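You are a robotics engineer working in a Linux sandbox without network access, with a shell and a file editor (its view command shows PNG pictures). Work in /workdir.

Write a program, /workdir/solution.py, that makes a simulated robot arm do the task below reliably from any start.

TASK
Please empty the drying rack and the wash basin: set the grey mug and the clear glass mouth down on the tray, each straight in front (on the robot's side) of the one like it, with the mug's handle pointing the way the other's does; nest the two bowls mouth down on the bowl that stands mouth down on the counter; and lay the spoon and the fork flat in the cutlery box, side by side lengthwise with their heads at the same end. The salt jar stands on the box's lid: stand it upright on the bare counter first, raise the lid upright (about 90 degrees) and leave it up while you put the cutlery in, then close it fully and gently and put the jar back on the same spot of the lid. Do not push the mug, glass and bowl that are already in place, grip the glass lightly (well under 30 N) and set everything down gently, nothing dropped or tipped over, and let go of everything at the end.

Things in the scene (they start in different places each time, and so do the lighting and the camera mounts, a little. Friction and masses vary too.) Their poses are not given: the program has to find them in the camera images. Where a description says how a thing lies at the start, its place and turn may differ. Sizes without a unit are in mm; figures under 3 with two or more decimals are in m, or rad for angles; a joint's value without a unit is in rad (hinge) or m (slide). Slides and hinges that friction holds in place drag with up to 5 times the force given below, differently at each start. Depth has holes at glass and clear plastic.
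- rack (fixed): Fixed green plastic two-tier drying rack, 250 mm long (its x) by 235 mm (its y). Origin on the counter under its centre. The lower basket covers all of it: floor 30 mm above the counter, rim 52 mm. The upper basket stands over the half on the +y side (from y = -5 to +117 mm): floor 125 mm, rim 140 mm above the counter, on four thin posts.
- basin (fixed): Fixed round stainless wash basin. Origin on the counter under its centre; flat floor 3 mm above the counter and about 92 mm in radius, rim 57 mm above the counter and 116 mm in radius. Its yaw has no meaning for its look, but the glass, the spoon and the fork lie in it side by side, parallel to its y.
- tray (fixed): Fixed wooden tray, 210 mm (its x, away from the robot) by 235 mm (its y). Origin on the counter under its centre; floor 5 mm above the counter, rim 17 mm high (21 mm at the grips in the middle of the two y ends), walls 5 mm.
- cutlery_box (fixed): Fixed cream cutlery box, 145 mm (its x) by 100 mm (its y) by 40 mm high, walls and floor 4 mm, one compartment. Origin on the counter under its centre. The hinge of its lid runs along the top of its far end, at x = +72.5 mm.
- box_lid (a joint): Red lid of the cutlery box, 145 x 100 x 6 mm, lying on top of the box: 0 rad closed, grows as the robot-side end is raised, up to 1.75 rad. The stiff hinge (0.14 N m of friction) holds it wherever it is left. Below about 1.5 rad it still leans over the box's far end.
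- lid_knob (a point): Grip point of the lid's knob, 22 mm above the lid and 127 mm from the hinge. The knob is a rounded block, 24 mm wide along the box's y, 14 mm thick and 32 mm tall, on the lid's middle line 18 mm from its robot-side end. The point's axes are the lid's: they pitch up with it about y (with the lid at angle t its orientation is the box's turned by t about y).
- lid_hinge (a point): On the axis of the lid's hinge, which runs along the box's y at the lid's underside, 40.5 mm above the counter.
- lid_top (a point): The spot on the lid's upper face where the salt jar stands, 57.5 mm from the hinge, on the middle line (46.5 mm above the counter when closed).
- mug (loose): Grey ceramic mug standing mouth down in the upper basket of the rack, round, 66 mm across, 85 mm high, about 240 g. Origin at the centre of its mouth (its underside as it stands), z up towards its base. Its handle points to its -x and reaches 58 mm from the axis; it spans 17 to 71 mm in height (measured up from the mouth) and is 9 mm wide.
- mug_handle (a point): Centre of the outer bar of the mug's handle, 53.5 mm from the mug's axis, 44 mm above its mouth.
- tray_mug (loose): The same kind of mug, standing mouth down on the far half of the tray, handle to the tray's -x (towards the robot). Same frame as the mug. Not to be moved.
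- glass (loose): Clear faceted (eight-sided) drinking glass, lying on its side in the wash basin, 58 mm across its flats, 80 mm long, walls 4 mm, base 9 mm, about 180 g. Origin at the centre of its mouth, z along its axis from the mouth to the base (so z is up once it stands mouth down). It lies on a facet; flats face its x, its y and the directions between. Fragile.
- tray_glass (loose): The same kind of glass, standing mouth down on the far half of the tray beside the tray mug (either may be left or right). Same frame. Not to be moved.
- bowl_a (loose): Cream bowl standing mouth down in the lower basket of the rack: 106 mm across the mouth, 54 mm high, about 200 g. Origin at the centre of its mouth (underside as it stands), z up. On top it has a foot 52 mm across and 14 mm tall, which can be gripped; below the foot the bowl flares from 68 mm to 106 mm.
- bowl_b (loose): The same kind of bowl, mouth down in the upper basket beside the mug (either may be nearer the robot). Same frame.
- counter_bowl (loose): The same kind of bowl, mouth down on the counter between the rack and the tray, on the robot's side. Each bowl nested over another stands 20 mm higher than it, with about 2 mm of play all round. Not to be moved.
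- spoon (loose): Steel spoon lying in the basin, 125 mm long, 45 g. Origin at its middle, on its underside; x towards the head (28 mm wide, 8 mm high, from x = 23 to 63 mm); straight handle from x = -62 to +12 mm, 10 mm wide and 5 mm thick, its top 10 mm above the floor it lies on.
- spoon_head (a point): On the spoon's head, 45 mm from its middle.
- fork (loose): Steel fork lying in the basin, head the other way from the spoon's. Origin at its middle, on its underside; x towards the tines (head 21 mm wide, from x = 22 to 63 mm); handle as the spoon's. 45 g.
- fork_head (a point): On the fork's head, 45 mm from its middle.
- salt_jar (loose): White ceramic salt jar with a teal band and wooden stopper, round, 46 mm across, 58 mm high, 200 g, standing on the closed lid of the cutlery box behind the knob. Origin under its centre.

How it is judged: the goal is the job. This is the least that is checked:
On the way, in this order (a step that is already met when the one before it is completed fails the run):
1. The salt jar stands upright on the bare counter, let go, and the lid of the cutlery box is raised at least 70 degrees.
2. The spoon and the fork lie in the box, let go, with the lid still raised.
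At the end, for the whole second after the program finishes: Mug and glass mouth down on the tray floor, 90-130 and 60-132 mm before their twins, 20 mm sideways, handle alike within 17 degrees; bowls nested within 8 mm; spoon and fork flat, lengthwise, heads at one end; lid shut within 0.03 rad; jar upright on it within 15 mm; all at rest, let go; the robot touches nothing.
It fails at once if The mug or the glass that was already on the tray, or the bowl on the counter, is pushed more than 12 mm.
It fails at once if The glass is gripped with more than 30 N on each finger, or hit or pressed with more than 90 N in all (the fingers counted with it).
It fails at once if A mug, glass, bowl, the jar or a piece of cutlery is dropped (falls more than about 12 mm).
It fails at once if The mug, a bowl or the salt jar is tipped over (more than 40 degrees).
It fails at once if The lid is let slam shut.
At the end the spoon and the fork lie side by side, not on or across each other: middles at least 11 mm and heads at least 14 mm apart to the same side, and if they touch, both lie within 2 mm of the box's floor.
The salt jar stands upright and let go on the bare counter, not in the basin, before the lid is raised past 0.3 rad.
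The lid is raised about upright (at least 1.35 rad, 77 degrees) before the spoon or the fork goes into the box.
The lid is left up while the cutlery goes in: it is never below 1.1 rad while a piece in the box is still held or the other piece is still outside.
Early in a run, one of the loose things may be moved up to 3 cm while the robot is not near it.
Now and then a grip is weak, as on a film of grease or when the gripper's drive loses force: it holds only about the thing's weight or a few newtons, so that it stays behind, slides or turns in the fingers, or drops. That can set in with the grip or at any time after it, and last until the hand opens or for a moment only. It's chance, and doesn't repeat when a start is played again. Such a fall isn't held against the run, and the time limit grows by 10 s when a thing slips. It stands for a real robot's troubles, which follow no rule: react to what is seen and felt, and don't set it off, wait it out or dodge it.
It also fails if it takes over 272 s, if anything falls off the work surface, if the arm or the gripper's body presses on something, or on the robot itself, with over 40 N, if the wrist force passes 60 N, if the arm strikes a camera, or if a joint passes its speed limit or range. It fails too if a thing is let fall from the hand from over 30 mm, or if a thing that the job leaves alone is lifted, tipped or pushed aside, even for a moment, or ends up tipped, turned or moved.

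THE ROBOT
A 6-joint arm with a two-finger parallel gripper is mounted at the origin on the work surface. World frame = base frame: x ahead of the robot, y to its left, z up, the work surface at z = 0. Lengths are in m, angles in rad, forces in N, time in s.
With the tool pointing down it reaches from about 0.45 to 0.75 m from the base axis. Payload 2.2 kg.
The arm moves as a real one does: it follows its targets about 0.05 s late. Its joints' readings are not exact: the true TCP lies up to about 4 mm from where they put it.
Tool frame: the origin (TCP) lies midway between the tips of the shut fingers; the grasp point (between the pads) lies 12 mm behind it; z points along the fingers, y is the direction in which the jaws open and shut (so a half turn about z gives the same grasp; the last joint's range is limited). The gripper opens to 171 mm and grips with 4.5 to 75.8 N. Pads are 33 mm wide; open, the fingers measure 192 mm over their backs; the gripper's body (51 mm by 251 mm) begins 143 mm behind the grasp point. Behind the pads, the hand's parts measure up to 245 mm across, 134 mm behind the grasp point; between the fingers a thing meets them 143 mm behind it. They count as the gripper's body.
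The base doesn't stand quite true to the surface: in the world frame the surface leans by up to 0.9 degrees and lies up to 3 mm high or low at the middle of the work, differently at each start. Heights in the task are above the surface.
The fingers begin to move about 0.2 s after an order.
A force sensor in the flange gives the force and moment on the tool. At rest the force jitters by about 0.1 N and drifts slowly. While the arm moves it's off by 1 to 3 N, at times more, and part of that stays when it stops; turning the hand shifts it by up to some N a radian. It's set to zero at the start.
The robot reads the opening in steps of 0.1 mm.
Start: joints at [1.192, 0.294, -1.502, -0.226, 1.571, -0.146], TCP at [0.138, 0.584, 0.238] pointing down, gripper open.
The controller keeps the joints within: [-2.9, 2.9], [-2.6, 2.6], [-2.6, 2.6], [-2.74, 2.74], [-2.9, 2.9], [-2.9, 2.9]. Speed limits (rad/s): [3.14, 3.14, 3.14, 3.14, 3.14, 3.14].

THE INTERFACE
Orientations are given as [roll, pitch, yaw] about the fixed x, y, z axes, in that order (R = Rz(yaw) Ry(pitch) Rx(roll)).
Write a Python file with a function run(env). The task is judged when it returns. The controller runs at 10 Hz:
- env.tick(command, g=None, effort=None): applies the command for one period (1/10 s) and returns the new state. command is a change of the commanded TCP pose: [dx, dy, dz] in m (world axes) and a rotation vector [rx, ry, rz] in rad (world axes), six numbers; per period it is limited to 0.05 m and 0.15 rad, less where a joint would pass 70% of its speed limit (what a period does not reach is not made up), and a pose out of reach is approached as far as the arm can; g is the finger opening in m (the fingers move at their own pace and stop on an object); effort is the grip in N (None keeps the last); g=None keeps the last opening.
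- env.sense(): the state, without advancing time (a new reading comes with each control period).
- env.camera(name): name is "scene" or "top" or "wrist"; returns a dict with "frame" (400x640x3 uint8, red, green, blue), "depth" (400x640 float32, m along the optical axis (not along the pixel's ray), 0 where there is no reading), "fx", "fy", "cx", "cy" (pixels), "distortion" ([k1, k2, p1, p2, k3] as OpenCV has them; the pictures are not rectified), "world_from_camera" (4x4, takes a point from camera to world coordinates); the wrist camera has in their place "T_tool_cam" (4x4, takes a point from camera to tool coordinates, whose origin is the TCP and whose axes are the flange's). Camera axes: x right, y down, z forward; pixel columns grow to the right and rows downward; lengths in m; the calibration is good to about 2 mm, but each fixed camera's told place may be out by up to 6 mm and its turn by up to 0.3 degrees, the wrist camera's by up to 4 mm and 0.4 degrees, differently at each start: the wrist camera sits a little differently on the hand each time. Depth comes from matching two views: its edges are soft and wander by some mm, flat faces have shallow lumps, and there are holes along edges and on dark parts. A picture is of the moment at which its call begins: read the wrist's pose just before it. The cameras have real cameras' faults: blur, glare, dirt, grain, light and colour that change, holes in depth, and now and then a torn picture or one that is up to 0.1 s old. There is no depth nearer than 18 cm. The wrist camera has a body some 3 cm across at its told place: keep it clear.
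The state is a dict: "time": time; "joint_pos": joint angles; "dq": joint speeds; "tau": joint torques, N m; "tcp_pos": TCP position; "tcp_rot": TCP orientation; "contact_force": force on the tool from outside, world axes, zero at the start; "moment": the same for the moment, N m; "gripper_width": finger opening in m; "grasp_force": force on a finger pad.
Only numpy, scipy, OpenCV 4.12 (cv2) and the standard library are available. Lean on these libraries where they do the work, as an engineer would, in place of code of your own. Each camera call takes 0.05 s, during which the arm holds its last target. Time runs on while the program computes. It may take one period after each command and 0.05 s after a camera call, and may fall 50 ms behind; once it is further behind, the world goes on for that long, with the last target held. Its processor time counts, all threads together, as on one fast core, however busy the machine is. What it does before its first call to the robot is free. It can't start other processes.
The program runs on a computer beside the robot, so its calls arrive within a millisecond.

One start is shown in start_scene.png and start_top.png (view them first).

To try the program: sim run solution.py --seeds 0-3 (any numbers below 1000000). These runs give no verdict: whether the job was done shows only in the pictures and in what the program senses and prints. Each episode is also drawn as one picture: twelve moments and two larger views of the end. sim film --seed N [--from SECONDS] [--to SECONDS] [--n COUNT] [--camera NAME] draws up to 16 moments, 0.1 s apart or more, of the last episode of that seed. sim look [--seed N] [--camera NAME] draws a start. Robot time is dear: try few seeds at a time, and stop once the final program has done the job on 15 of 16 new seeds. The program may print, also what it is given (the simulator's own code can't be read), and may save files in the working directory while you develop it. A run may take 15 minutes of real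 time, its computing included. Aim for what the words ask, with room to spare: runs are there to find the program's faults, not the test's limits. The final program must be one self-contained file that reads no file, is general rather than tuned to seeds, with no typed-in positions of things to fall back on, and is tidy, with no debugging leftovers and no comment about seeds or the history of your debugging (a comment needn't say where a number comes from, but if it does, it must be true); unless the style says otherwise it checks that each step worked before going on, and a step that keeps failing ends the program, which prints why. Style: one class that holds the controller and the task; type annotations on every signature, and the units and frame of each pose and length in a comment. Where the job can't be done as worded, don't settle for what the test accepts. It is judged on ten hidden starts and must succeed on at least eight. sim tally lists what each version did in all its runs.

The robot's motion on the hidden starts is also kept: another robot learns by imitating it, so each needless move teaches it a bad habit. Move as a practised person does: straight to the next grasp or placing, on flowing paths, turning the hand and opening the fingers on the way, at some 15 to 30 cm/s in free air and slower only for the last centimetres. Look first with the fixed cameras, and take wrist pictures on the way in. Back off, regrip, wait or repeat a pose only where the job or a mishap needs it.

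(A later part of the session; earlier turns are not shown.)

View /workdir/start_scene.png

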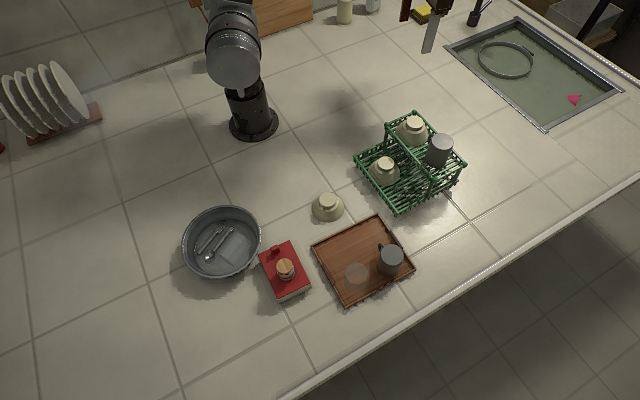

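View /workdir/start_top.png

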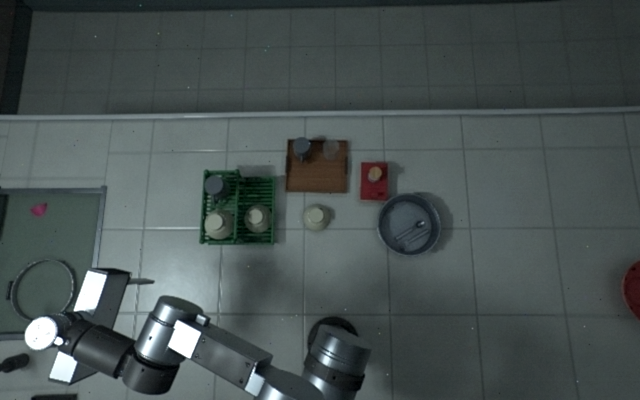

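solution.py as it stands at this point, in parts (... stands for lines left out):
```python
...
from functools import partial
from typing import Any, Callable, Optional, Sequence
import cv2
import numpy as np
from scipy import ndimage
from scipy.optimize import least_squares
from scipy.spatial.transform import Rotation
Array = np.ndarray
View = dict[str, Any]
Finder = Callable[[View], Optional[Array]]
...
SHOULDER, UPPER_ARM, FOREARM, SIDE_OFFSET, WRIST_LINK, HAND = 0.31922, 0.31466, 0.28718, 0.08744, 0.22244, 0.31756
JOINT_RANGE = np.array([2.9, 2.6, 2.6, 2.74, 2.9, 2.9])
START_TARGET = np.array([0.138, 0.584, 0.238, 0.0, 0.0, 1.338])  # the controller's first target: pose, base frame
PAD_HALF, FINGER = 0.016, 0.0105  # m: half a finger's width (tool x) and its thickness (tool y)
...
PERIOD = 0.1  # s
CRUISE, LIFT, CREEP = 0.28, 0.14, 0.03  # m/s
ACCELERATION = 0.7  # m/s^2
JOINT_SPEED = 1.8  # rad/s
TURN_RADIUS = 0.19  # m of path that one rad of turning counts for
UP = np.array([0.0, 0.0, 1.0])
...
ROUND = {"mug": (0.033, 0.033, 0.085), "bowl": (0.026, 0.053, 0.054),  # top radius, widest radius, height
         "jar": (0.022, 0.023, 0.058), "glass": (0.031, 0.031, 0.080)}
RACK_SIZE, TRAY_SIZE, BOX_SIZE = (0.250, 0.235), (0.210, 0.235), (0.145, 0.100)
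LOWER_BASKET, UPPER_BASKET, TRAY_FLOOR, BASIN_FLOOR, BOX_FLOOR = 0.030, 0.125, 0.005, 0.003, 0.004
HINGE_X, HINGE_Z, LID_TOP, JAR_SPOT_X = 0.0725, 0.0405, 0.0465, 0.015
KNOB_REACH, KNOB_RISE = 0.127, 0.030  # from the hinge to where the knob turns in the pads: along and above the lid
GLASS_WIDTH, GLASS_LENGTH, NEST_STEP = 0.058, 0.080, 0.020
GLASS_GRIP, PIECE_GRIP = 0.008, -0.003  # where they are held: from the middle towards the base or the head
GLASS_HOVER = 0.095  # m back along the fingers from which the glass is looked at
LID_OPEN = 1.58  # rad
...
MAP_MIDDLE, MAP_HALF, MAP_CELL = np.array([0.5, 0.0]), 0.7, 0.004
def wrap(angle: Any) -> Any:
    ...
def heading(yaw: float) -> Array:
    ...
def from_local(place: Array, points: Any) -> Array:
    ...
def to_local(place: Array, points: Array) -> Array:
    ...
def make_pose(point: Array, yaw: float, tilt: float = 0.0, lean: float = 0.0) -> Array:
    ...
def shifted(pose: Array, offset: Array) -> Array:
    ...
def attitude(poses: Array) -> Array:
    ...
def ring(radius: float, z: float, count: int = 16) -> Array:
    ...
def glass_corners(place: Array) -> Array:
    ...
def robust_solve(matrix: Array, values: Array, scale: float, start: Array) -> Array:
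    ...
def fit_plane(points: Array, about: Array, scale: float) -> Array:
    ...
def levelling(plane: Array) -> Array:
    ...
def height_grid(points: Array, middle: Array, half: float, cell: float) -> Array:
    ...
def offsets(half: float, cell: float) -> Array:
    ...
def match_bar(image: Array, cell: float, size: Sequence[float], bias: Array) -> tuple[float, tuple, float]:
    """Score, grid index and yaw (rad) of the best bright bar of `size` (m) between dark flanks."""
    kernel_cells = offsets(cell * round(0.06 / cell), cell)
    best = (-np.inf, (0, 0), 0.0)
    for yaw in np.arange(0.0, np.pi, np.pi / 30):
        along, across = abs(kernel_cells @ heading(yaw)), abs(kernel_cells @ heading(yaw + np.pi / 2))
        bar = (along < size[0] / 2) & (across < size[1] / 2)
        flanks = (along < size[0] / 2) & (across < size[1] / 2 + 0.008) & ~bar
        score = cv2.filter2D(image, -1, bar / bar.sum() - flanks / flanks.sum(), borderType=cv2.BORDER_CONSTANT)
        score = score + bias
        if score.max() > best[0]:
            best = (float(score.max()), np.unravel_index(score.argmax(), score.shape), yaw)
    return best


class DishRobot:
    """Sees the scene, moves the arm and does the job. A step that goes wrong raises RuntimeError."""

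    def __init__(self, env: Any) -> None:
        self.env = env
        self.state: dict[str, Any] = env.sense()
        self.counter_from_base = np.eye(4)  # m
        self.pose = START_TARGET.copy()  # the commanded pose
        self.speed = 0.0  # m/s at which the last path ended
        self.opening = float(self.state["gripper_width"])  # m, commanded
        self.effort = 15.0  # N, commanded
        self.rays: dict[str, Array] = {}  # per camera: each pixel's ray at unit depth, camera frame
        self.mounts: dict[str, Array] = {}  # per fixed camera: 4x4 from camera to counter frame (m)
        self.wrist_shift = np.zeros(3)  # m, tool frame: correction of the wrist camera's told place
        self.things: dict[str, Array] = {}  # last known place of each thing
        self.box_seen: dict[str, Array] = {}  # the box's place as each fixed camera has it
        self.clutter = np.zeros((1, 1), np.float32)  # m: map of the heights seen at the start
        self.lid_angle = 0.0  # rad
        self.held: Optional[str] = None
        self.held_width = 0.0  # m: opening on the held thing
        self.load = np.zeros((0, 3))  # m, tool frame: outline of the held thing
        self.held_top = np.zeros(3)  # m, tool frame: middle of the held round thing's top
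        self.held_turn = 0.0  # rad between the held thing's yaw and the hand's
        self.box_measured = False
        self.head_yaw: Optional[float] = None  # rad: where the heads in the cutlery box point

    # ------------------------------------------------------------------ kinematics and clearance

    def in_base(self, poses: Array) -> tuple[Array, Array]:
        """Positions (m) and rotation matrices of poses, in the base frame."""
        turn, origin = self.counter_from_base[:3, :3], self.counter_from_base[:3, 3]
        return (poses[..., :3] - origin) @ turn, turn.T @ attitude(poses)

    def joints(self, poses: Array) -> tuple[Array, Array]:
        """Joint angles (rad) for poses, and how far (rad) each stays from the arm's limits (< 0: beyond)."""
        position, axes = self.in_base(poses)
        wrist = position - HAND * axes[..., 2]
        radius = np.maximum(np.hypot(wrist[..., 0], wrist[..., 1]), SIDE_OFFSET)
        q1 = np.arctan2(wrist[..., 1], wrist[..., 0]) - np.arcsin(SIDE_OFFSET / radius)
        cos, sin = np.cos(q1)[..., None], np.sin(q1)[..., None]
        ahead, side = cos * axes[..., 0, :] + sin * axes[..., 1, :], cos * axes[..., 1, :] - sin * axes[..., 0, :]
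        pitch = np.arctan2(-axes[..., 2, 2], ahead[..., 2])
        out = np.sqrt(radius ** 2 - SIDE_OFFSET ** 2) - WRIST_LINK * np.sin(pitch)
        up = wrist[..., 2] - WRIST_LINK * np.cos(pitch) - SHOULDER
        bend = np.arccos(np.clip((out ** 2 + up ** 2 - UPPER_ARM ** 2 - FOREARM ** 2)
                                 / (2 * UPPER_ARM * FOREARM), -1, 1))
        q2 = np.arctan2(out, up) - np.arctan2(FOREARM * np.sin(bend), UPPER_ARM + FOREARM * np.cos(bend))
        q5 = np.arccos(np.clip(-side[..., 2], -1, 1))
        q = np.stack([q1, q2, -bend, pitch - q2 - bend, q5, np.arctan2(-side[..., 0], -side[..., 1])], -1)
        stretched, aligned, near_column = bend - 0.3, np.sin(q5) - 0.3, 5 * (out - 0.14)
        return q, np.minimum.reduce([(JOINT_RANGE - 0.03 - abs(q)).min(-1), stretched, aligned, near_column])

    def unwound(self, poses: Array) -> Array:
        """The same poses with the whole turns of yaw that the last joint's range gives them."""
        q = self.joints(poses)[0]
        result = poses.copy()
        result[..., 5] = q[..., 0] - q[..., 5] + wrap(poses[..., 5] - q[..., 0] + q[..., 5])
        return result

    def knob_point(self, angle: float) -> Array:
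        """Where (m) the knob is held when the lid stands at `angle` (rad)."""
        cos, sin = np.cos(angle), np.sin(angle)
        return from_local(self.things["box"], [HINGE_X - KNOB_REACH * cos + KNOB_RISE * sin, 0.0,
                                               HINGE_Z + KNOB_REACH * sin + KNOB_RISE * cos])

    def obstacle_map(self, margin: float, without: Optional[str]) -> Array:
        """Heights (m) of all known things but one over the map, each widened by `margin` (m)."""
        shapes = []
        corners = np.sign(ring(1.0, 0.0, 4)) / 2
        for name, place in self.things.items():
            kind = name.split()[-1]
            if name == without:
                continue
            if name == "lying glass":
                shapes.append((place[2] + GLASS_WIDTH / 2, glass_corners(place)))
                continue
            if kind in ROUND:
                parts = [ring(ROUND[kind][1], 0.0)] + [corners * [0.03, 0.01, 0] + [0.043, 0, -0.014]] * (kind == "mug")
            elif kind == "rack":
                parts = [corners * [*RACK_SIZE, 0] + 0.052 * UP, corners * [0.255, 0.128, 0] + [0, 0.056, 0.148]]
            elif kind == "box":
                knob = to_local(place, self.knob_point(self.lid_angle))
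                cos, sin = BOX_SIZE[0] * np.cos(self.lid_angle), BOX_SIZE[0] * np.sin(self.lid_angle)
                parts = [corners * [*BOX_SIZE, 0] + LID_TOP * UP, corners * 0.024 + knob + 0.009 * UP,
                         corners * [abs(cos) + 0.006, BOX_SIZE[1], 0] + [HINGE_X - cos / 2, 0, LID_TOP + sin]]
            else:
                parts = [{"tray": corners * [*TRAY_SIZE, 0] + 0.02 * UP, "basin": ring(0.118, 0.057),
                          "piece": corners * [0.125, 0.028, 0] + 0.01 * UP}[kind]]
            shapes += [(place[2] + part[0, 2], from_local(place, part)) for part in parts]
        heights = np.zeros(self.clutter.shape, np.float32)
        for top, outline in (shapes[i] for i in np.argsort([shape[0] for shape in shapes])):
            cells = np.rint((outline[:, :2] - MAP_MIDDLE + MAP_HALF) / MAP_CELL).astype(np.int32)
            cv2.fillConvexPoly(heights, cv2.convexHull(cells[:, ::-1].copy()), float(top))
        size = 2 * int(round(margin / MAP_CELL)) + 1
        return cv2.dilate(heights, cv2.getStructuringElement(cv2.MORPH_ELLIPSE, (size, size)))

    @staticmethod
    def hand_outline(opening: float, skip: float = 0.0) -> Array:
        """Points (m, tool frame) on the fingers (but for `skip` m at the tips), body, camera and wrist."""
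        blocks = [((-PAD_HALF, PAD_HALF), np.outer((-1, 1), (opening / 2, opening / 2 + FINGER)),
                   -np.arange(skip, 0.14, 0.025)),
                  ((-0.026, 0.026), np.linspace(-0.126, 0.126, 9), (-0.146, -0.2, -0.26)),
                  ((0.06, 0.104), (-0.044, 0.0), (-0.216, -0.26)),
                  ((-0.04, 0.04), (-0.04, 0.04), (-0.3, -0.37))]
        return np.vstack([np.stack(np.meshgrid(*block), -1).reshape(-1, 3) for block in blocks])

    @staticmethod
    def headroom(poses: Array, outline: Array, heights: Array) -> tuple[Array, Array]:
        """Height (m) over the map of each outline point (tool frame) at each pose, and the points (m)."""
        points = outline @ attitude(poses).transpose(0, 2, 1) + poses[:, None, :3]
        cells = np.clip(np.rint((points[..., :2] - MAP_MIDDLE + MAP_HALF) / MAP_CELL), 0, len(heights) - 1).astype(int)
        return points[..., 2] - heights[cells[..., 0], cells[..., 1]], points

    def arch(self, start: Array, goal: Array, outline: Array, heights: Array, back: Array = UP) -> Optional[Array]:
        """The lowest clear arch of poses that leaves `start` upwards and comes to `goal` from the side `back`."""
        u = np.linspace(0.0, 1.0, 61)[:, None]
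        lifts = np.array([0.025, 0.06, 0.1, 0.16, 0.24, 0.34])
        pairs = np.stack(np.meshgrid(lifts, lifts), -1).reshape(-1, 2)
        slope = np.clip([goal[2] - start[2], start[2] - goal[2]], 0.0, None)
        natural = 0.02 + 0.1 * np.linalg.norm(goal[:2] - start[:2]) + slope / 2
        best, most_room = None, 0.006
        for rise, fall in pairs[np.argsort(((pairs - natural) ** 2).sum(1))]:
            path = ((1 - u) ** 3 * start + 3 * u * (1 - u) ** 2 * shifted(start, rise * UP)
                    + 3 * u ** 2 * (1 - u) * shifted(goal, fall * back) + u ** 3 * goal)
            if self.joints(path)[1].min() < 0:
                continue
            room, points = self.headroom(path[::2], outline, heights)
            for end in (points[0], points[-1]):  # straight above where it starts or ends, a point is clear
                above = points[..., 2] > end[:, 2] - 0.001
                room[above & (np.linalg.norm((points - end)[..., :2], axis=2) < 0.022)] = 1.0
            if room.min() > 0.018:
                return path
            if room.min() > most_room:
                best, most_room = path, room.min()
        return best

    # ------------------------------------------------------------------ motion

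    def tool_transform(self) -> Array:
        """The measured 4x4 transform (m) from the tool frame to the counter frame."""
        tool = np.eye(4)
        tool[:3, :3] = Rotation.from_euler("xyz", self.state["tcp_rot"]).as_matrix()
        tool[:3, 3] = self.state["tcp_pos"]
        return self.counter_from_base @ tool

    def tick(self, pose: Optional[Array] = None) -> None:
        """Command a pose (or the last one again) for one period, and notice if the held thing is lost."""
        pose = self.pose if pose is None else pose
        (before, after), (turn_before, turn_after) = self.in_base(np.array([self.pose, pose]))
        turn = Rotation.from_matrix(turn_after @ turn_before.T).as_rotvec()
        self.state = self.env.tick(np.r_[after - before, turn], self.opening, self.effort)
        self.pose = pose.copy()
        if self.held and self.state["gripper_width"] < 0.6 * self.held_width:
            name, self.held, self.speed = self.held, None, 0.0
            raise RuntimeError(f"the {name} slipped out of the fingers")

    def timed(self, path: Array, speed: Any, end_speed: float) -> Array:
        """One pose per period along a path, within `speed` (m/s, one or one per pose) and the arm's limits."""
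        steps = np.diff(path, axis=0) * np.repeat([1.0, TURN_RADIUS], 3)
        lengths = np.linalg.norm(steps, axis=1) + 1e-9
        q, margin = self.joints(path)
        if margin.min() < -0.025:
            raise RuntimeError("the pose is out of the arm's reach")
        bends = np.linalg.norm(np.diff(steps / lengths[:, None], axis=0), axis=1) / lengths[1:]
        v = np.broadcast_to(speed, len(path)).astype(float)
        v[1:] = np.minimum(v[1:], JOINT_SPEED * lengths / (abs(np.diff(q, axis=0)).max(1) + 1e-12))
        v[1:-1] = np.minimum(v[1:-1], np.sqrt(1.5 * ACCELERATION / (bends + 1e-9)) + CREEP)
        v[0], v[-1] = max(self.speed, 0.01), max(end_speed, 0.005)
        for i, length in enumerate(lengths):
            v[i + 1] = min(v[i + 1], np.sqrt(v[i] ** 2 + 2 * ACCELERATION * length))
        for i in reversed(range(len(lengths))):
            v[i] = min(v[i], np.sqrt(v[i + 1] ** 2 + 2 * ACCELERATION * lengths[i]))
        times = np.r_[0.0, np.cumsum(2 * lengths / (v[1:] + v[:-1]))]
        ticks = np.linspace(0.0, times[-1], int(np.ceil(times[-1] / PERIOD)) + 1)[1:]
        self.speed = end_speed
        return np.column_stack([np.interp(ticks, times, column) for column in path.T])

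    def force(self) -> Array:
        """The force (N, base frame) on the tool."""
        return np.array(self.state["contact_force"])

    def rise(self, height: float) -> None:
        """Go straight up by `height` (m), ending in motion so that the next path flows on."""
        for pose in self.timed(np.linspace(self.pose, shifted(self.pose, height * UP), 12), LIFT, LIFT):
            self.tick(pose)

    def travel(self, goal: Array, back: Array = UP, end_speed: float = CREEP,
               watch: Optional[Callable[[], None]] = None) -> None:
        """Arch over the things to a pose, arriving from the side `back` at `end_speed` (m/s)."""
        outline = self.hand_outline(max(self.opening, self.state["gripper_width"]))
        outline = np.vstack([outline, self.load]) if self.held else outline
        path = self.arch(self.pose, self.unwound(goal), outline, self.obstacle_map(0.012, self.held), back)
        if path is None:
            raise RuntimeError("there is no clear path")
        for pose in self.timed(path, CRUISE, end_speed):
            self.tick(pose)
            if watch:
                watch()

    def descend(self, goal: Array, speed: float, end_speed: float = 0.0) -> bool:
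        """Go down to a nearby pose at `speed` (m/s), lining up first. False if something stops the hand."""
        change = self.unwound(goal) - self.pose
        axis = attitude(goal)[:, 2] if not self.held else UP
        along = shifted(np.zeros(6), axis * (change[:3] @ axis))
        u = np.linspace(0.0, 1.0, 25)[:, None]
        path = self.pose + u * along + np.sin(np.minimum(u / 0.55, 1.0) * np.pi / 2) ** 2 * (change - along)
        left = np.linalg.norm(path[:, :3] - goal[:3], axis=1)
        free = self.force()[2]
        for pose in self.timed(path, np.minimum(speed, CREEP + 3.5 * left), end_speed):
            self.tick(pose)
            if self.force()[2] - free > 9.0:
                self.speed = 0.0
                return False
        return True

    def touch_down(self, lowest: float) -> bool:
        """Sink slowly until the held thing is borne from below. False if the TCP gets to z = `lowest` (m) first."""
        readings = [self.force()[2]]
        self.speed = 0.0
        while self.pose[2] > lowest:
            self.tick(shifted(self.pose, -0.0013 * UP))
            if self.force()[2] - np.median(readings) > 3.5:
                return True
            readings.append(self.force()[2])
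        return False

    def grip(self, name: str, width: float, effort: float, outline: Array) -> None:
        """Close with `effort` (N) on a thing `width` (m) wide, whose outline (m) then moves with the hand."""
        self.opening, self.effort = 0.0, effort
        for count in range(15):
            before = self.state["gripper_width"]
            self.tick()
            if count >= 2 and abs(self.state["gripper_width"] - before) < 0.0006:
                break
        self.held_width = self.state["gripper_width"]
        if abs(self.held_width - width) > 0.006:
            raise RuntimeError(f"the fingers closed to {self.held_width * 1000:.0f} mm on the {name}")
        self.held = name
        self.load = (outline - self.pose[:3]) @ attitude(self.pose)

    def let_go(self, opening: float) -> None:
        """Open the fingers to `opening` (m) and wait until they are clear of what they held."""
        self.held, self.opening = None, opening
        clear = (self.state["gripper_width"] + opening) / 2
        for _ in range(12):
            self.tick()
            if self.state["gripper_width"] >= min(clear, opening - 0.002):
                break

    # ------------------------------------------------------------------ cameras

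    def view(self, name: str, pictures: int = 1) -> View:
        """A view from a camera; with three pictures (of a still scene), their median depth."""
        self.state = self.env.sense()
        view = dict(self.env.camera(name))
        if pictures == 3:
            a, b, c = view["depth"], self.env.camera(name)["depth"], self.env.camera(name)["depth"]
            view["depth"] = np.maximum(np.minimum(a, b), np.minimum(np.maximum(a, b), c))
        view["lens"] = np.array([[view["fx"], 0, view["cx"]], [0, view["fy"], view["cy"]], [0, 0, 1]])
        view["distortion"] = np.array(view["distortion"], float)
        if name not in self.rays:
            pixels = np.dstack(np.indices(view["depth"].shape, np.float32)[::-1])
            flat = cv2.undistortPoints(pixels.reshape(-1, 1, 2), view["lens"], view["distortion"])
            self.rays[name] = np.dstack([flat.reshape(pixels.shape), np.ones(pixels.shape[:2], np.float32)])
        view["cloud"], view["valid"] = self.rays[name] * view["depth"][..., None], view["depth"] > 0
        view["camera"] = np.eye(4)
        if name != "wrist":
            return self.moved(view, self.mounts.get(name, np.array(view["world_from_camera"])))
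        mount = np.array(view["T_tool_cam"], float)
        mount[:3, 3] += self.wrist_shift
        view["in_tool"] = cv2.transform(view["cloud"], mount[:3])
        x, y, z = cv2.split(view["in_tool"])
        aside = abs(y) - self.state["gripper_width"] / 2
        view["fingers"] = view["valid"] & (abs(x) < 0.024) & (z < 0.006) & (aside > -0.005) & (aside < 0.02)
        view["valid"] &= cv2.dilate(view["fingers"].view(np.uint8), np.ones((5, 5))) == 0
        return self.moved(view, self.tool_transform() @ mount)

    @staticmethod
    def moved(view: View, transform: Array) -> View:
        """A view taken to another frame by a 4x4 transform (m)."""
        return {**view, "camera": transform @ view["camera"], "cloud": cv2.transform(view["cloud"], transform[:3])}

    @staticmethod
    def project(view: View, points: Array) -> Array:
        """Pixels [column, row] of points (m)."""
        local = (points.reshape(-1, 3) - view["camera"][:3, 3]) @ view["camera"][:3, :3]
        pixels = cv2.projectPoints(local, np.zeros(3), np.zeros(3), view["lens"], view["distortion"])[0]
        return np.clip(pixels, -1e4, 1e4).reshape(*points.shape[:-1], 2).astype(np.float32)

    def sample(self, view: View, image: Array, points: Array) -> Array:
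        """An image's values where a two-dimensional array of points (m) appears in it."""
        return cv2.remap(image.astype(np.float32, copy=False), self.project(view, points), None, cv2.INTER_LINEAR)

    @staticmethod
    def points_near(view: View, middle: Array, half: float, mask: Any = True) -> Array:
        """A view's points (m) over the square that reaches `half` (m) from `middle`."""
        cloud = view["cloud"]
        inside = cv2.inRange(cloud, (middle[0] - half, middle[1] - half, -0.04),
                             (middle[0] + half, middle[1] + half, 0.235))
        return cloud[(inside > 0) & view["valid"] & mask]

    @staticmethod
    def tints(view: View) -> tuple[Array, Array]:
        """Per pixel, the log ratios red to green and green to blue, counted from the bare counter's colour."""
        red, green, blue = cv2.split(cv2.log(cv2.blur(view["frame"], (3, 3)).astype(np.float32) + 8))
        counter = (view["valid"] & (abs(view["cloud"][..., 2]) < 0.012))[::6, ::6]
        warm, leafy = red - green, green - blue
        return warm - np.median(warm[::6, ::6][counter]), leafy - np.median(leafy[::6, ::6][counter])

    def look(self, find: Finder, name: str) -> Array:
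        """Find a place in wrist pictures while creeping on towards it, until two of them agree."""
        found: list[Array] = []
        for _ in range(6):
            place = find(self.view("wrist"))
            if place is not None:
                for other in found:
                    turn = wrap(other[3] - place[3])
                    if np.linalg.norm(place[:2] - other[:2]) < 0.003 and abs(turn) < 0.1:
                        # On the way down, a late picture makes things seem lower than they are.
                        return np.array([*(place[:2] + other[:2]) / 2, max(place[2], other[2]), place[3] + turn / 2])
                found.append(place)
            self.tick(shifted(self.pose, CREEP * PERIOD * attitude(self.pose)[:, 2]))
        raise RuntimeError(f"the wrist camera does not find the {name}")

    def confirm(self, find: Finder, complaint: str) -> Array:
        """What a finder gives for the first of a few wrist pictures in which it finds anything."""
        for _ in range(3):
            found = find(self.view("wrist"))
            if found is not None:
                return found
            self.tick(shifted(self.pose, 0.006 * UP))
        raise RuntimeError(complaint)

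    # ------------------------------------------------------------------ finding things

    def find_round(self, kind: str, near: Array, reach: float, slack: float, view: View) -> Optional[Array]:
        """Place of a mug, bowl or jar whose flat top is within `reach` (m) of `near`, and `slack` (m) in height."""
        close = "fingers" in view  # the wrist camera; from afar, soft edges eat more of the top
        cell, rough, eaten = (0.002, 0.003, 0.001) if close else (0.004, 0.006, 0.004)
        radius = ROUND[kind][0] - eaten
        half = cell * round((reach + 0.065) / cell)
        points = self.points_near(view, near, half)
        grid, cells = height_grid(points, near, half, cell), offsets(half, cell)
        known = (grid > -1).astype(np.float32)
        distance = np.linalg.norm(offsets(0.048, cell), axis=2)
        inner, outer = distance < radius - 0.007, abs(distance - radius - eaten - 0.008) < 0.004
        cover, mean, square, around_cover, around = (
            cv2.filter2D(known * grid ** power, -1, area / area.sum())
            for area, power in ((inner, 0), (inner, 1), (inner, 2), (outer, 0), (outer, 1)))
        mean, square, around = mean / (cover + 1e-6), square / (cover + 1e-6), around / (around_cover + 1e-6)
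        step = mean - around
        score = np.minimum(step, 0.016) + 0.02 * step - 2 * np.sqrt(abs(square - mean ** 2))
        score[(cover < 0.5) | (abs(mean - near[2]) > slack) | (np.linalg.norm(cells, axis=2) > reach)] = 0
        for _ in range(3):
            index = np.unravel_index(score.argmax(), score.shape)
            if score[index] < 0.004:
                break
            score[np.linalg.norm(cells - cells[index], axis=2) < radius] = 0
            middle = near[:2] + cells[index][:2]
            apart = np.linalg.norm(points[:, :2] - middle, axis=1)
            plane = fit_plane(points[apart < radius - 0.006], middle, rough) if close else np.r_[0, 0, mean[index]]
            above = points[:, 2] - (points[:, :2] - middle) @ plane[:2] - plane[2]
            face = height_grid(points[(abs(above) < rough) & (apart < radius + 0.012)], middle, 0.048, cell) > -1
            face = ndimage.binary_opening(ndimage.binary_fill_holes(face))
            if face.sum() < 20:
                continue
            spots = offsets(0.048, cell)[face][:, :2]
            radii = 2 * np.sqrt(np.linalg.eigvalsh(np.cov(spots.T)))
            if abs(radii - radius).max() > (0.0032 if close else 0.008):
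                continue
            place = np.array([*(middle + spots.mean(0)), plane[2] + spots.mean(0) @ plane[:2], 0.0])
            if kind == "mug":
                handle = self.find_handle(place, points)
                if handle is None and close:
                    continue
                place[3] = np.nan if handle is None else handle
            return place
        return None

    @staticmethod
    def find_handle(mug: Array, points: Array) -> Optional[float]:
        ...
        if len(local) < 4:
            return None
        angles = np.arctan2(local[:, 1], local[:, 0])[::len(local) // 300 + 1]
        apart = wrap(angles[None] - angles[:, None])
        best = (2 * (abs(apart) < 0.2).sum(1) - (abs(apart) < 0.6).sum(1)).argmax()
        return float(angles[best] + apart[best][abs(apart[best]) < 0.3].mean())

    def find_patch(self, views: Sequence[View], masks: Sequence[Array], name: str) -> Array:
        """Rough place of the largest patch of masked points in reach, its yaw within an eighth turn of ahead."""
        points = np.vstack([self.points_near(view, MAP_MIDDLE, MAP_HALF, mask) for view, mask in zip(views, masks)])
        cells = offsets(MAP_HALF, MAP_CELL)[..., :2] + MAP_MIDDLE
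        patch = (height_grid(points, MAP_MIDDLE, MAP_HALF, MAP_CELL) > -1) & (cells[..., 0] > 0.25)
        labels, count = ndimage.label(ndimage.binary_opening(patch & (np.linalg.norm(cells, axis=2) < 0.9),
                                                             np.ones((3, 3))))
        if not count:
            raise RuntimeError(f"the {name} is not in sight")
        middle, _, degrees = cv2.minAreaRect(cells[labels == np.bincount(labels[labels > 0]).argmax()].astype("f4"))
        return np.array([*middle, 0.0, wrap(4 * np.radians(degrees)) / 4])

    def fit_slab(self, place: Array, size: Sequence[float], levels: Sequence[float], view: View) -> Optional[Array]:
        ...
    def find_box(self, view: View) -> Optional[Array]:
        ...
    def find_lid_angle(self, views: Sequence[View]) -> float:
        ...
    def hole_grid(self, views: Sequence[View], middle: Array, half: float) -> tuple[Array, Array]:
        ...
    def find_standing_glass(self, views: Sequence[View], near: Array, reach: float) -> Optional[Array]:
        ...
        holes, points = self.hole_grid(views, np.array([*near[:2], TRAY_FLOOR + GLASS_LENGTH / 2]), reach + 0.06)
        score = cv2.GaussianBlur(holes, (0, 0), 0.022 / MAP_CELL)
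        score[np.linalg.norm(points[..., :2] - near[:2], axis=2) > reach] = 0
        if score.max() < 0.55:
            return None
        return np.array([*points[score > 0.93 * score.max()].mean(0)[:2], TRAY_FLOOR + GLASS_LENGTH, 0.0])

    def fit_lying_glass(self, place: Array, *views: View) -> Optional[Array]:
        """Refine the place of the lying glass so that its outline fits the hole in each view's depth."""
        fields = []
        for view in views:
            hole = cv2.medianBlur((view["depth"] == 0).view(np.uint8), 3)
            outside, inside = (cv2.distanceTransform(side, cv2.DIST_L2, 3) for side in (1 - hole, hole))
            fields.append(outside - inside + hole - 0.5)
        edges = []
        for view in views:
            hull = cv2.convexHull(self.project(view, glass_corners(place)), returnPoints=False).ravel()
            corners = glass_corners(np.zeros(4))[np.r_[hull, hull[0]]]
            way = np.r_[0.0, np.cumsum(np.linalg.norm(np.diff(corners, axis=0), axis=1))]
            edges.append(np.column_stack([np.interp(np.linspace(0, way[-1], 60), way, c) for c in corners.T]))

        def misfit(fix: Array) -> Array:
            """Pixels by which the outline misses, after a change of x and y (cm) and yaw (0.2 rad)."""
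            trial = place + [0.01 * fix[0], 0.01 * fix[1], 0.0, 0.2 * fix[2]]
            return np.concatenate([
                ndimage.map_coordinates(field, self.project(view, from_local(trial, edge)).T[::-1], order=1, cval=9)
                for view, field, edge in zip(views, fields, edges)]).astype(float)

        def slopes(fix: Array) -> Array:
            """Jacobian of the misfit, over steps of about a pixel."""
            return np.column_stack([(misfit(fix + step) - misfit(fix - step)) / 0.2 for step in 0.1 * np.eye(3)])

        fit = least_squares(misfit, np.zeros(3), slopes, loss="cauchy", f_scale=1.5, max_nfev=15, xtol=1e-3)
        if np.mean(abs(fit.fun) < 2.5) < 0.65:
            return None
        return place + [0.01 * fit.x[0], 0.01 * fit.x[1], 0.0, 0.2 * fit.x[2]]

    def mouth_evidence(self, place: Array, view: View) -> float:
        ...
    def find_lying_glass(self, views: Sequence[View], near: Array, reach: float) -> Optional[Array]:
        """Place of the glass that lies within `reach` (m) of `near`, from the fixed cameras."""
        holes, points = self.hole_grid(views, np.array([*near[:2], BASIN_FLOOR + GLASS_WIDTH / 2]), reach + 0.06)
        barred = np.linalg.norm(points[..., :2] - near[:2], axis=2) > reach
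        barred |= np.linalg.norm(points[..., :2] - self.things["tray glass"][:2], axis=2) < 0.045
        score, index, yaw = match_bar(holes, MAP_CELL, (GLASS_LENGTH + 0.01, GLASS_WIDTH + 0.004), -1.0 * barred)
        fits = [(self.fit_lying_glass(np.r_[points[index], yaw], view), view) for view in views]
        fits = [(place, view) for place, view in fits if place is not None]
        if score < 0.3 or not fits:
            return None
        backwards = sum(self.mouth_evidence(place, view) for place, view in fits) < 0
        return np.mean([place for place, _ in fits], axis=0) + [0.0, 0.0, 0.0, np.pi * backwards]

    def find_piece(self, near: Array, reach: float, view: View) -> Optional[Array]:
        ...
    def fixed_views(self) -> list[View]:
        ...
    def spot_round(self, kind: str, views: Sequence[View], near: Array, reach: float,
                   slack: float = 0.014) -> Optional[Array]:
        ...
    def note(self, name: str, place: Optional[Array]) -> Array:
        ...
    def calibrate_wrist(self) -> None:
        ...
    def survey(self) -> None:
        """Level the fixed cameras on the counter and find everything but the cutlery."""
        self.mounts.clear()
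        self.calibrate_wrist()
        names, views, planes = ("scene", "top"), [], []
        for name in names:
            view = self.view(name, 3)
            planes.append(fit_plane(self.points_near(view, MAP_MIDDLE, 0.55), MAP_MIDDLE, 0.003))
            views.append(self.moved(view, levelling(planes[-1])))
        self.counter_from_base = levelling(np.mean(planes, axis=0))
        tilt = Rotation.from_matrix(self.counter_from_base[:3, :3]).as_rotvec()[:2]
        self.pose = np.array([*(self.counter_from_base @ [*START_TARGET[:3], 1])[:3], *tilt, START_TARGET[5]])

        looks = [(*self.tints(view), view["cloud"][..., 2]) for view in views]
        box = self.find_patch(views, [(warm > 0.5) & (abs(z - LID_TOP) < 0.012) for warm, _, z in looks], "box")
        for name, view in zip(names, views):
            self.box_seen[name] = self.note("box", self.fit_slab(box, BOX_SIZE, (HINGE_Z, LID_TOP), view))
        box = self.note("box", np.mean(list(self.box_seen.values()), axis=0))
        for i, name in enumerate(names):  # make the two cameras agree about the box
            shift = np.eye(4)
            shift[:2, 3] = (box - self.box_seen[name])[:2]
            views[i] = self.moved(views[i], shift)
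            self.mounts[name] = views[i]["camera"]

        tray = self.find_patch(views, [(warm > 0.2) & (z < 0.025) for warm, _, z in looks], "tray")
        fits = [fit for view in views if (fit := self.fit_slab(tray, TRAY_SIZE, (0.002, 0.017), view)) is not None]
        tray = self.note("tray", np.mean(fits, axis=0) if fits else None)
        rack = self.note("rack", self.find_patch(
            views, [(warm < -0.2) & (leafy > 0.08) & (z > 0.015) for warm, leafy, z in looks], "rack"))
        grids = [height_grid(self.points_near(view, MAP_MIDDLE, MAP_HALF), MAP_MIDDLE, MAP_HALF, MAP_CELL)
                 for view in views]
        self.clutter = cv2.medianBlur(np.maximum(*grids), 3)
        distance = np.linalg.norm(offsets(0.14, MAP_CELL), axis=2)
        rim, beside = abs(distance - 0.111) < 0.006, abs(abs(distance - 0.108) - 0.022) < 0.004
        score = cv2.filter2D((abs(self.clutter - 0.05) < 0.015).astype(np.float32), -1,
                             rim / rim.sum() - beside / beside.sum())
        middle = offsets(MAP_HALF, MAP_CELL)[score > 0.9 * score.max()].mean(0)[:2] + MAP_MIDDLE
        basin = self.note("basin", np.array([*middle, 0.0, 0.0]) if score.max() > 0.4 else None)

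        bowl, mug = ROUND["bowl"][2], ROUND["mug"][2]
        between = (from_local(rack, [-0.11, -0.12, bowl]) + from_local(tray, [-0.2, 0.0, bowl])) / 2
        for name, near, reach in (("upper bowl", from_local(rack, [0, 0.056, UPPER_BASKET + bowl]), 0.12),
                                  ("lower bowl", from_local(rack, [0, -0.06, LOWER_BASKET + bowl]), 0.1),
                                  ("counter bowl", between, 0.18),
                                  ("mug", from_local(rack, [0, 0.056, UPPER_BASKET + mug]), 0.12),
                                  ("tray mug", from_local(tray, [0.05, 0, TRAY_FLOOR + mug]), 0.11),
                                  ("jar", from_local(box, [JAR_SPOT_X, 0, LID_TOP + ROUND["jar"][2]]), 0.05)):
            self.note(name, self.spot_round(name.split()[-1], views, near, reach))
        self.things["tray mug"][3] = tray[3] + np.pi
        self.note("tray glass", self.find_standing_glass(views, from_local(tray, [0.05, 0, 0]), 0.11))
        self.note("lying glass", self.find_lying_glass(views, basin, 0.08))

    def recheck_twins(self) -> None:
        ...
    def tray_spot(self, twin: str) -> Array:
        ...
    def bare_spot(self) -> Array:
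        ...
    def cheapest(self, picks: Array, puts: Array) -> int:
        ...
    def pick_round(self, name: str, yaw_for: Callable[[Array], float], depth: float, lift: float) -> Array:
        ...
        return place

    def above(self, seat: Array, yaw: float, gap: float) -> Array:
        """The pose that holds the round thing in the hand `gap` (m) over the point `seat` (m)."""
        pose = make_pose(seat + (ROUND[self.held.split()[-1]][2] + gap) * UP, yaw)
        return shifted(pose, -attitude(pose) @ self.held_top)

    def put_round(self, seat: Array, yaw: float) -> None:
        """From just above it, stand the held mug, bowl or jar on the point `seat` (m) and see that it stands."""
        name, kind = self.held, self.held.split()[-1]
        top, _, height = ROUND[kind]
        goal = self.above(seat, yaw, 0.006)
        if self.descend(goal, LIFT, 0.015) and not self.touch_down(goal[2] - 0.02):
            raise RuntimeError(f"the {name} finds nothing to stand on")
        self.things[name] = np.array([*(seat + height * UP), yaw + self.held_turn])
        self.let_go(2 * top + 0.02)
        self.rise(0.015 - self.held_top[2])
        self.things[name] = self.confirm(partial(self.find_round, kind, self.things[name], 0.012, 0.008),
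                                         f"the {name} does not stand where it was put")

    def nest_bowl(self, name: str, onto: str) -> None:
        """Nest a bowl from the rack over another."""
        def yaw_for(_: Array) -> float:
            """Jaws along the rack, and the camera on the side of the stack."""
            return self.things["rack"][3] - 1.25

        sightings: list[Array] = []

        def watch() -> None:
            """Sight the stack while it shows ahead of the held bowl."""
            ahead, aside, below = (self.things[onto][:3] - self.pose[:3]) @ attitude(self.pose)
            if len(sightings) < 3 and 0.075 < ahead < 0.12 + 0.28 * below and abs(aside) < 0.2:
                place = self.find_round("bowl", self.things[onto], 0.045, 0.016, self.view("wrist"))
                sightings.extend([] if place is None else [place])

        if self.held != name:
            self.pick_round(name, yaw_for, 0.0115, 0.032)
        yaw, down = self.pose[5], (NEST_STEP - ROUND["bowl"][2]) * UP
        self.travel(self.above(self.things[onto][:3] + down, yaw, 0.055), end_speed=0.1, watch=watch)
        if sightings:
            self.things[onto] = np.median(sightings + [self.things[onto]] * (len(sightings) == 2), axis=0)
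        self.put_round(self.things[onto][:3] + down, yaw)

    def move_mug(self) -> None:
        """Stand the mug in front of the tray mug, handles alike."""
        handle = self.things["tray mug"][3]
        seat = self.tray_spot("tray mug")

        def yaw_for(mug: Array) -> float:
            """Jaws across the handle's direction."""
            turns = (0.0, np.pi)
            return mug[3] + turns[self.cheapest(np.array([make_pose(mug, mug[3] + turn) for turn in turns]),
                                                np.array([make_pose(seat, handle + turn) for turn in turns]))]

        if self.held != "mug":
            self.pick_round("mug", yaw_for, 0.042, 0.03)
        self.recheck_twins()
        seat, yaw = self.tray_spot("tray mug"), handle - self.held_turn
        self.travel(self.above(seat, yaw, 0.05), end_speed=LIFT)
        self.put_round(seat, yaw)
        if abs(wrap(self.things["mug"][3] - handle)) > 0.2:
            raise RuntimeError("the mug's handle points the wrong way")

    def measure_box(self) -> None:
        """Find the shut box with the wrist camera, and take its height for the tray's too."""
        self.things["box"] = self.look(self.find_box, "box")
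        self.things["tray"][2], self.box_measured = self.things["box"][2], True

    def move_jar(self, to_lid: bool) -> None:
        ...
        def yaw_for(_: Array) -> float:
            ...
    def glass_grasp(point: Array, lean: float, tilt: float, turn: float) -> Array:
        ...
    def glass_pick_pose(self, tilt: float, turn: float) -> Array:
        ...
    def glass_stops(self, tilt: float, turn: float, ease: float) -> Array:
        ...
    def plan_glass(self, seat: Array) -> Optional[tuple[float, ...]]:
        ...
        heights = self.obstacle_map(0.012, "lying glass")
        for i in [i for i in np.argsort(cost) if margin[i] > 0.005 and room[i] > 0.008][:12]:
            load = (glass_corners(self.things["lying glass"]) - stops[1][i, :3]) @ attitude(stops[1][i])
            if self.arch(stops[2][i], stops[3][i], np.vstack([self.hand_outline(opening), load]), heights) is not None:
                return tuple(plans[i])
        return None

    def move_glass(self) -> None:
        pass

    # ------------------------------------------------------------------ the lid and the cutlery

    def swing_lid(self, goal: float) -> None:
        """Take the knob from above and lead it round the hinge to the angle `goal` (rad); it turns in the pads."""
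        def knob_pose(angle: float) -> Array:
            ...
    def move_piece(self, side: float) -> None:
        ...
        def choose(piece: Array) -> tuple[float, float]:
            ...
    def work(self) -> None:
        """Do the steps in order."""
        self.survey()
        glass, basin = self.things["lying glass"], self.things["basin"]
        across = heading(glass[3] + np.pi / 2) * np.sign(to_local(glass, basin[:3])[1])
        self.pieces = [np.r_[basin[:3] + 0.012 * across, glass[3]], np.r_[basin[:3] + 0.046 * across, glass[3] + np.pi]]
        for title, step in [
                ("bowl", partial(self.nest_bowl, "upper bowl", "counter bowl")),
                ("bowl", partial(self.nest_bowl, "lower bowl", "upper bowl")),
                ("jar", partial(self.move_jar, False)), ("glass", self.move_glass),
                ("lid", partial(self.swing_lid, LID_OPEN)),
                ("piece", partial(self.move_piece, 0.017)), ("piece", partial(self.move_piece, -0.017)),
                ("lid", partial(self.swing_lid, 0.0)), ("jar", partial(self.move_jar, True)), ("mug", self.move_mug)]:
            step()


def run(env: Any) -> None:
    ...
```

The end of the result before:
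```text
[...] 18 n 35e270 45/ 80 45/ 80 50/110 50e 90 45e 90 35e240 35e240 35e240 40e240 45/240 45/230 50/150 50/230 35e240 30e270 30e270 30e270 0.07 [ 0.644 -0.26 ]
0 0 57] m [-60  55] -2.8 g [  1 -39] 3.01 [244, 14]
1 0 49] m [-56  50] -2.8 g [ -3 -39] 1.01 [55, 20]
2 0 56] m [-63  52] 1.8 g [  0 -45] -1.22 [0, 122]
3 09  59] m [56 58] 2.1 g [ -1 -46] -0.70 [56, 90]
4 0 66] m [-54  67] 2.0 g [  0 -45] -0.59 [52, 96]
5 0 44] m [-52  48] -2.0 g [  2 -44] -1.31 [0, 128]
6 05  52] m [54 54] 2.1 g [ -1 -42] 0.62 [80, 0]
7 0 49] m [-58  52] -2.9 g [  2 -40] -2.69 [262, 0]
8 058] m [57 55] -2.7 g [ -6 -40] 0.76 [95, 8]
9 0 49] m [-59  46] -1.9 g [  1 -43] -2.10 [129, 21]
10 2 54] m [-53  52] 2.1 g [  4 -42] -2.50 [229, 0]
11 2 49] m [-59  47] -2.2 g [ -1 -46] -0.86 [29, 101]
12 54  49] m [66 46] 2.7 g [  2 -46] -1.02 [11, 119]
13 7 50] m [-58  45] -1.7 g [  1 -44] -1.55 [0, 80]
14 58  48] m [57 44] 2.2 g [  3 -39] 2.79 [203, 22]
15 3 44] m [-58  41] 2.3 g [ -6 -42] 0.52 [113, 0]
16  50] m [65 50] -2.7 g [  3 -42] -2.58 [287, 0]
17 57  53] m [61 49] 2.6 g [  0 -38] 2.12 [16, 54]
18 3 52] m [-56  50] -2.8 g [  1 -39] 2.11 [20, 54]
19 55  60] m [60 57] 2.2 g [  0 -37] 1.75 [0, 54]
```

```bash
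cd /workdir; python3 - <<'E'
s=open('solution.py').read()
def rep(a,b):
    global s
    assert s.count(a)==1,a
    s=s.replace(a,b)
rep('''    def move_glass(self) -> None:
        pass
''','''    def pick_glass(self, tilt: float, turn: float, ease: float) -> None:
        """Take the lying glass by two opposite flats and lift it (angles in rad, see `glass_stops`)."""
        hover = self.glass_stops(tilt, turn, ease)[0]
        self.opening = GLASS_WIDTH + 0.05
        self.travel(hover, -attitude(hover)[:, 2])
        guess = self.things["lying glass"]
        glass = self.things["lying glass"] = self.look(partial(self.fit_lying_glass, guess), "glass")
        _, grasp, lifted = self.glass_stops(tilt, turn, ease)
        self.opening = GLASS_WIDTH + 0.016
        if not self.descend(grasp, LIFT):
            raise RuntimeError("the fingers met something on the way to the glass")
        self.grip("lying glass", GLASS_WIDTH, 14.0, glass_corners(glass))
        self.lift_to(lifted)

    def put_glass(self, goal: Array) -> None:
        """Carry the glass to where the pose `goal` sets it down, and let go of it."""
        self.travel(shifted(goal, 0.05 * UP), end_speed=0.12)
        if self.descend(shifted(goal, 0.008 * UP), 0.12, 0.015) and not self.touch_down(goal[2] - 0.015):
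            raise RuntimeError("the glass finds nothing to stand on")
        self.let_go(GLASS_WIDTH + 0.016)
        self.rise(0.05)

    def move_glass(self) -> None:
        """Take the lying glass with a leaning hand, turn it mouth down on the way and stand it on the tray."""
        if not self.held:
            self.glass_plan = self.plan_glass(self.tray_spot("tray glass"))
            if self.glass_plan is None:  # the arm cannot lean towards the base: lay the glass the other way round
                ways = np.array([self.glass_pick_pose(0.0, turn) for turn in (0.0, np.pi)])
                first = self.cheapest(ways, ways[::-1])
                self.pick_glass(0.0, first * np.pi, 0.0)
                self.put_glass(self.glass_pick_pose(0.0, (1 - first) * np.pi))
                self.things["lying glass"][3] += np.pi
                self.glass_plan = self.plan_glass(self.tray_spot("tray glass"))
            self.pick_glass(*self.glass_plan[:3])
        tilt, turn, _, lean = self.glass_plan
        self.recheck_twins()
        seat = self.tray_spot("tray glass")
        self.put_glass(self.glass_grasp(seat + (GLASS_LENGTH / 2 + GLASS_GRIP) * UP, lean, np.pi / 2 - tilt,
                                        turn + np.pi))
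        del self.things["lying glass"]
        self.things["glass"] = np.array([*(seat + GLASS_LENGTH * UP), 0.0])
''')
rep('''    def rise(self, height: float) -> None:
        """Go straight up by `height` (m), ending in motion so that the next path flows on."""
        for pose in self.timed(np.linspace(self.pose, shifted(self.pose, height * UP), 12), LIFT, LIFT):
            self.tick(pose)
''','''    def lift_to(self, goal: Array) -> None:
        """Go straight to a pose above this one, ending in motion so that the next path flows on."""
        for pose in self.timed(np.linspace(self.pose, goal, 12), LIFT, LIFT):
            self.tick(pose)

    def rise(self, height: float) -> None:
        """Lift the hand by `height` (m)."""
        self.lift_to(shifted(self.pose, height * UP))
''')
rep('''        axis = attitude(goal)[:, 2] if not self.held else UP
        along = shifted(np.zeros(6), axis * (change[:3] @ axis))''','''        axis = UP if self.held else attitude(self.pose)[:, 2]
        along = np.array([*(axis * (change[:3] @ axis)), *change[3:5], 0.0])''')
a=s.index('        sightings: list[Array] = []');b=s.index('    def move_mug(')
s=s[:a]+'''        if self.held != name:
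            self.pick_round(name, yaw_for, 0.0115, 0.032)
        yaw, down = self.pose[5], (NEST_STEP - ROUND["bowl"][2]) * UP
        self.carry(self.above(self.things[onto][:3] + down, yaw, 0.055), onto)
        self.put_round(self.things[onto][:3] + down, yaw)

'''+s[b:]
rep('''    def put_round(''','''    def carry(self, goal: Array, landmark: str) -> None:
        """Carry the held thing to a pose, sighting a round thing on the way while it shows ahead of the hand."""
        known, sightings = self.things[landmark], []

        def watch() -> None:
            """Take a wrist picture if the landmark is in view."""
            ahead, aside, below = (known[:3] - self.pose[:3]) @ attitude(self.pose)
            if len(sightings) < 3 and 0.075 < ahead < 0.12 + 0.28 * below and abs(aside) < 0.12:
                place = self.find_round(landmark.split()[-1], known, 0.045, 0.02, self.view("wrist"))
                sightings.extend([] if place is None else [place])

        self.travel(goal, end_speed=0.12, watch=watch)
        if sightings:
            known[:3] = np.median(sightings + [known] * (len(sightings) == 2), axis=0)[:3]

    def put_round(''')
rep('''        self.recheck_twins()
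        seat, yaw = self.tray_spot("tray mug"), handle - self.held_turn
        self.travel(self.above(seat, yaw, 0.05), end_speed=LIFT)
        self.put_round(seat, yaw)''','''        yaw = handle - self.held_turn
        self.carry(self.above(seat, yaw, 0.05), "tray mug")
        self.put_round(self.tray_spot("tray mug"), yaw)''')
rep(', ("mug", self.move_mug)]',']');rep('''in [
                ("bowl"''','''in [("mug", self.move_mug),
                ("bowl"''')
rep('''        self.things["box"] = self.look(self.find_box, "box")
        self.things["tray"][2], self.box_measured = self.things["box"][2], True''','''        box = self.look(self.find_box, "box")
        shift = (box - self.things["box"])[:3]
        for name in ("tray", "tray glass", "basin", "lying glass"):
            self.things[name][:3] += shift
        for mount in self.mounts.values():
            mount[:3, 3] += shift
        self.things["box"], self.box_measured = box, True''')
rep("and take its height for the tray's too.","and bring the fixed cameras' findings into line.")
open('solution.py','w').write(s)
E
cat > harness.txt <<'E'

import pickle, traceback
class Rec:
    def __init__(s, env): s.env=env; s.log=[]; s.shots=[]; s.r=None
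    def sense(s): return s.env.sense()
    def camera(s,n):
        st=s.env.sense(); c=s.env.camera(n); s.shots.append((n,st,c)); return c
    def tick(s,c,g,e):
        st=s.env.tick(c,g,e); s.log.append((np.array(c),g,e,st,s.r.held,s.r.pose.copy())); return st
def run(env):
    cv2.setNumThreads(1); np.set_printoptions(precision=4,suppress=True,linewidth=200)
    e=Rec(env); r=e.r=DishRobot(e); ev=[]
    def hook(n):
        f=getattr(r,n)
        def g(*a,**k):
            aa=[x.copy() if isinstance(x,np.ndarray) else x for x in a if isinstance(x,(str,float)) or (isinstance(x,np.ndarray) and x.size<7)]
            try: o=f(*a,**k)
            except Exception as x:
                ev.append((r.state['time'],n,aa,'EXC '+str(x))); raise
            ev.append((r.state['time'],n,aa,o.copy() if isinstance(o,np.ndarray) else o)); return o
        setattr(r,n,g)
    for n in dir(r):
        if callable(getattr(r,n)) and (n.startswith(('find_','check_','plan_','move_','nest_','swing','recover','feel')) or n in('look','grip','touch_down','descend','travel','let_go','fit_lying_glass','survey')) and n not in('find_handle','find_patch'): hook(n)
    try: r.work()
    except Exception: print(traceback.format_exc()[-700:])
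    finally:
        top=[c for n,_,c in e.shots if n=='top'][0]; k=int(abs(top['world_from_camera'][0][3])*1e6); print('KEY',k)
        pickle.dump(dict(log=e.log,ev=ev,things=r.things,C=r.counter_from_base,ws=r.wrist_shift,mounts=r.mounts),open('d/L%d.pkl'%k,'wb'))
        pickle.dump(e.shots,open('d/S%d.pkl'%k,'wb'))
E
cat > go.sh <<'E'
#!/bin/sh
cat solution.py harness.txt > dev.py
sim run dev.py --seeds $1 > d/out.txt; grep -v KEY d/out.txt
awk '/^seed/{s=$2+0} /KEY/{print "mv d/L"$2".pkl d/log"s".pkl; mv d/S"$2".pkl d/shots"s".pkl"}' d/out.txt | sh
E
cat > ev.py <<'E'
import pickle,sys,numpy as np
from scipy.spatial.transform import Rotation as R
from solution import attitude
np.set_printoptions(precision=4,suppress=True,linewidth=200)
d=pickle.load(open(f'd/log{sys.argv[1]}.pkl','rb'));mode=sys.argv[2];a,b=(float(x) for x in sys.argv[3:5]) if len(sys.argv)>3 else (1,999)
if 'e' in mode:
    for t,n,aa,o in d['ev']:
        if a<=t<=b: print('%.1f'%t,n,*[round(x,4) if isinstance(x,float) else x for x in aa[:1] if not n.startswith(('fi')) or isinstance(x,str)],'->',np.array(o) if isinstance(o,tuple) else o)
if 't' in mode:
    L=d['log'];C=d['C']
    for (c,g,e,s,h,_),nx in zip(L,L[1:]):
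        if a<=s['time']<=b:
            p=C[:3,:3]@s['tcp_pos']+C[:3,3];print('%.2f'%s['time'],(p*1e3).round(1),((p-nx[5][:3])*1e3).round(1),'w%.1f'%(s['gripper_width']*1e3),'g%.1f'%s['grasp_force'],s['contact_force'].round(1),s['moment'].round(2),h or '')
E
chmod +x go.sh; time ./go.sh 3; python3 ev.py 3 e
```

```text
seed 3: ran (7.63 s, 0.18 s of it while the program computed)
  peaks (forces smoothed over 0.04 s; joint_speed as a share of its limit): {'wrist_N': 5.31, 'joint_speed': 0.4}
  printed:
    v.py", line 1129, in g
        try: o=f(*a,**k)
               ~^^^^^^^^
      File "/workdir/dev.py", line 920, in move_mug
        self.carry(self.above(seat, yaw, 0.05), "tray mug")
        ~~~~~~~~~~^^^^^^^^^^^^^^^^^^^^^^^^^^^^^^^^^^^^^^^^^
      File "/workdir/dev.py", line 877, in carry
        self.travel(goal, end_speed=0.12, watch=watch)
        ~~~~~~~~~~~^^^^^^^^^^^^^^^^^^^^^^^^^^^^^^^^^^^
      File "/workdir/dev.py", line 1129, in g
        try: o=f(*a,**k)
               ~^^^^^^^^
      File "/workdir/dev.py", line 361, in travel
        self.tick(pose)
        ~~~~~~~~~^^^^^^
      File "/workdir/dev.py", line 316, in tick
        raise RuntimeError(f"the {name} slipped out of the fingers")
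    RuntimeError: the mug slipped out of the fingers
    
seed 3 drawn, picture: /workdir/pics/film_22_3.png
1 run
3.5 travel [ 0.5904  0.3345  0.2696 -0.      0.      5.2664] -> None
3.5 find_round mug -> [0.5938 0.336  0.2091 1.7537]
3.7 find_round mug -> [0.5936 0.336  0.2092 1.7482]
3.7 look mug -> [0.5937 0.336  0.2092 1.751 ]
5.1 descend [ 0.5937  0.336   0.1672 -0.      0.      4.8925] -> True
5.6 grip mug -> None
6.3 travel [0.557  0.0709 0.098  0.     0.     0.0056] -> EXC the mug slipped out of the fingers
6.3 move_mug -> EXC the mug slipped out of the fingers

real	0m44.558s
user	0m0.057s
sys	0m0.024s
```

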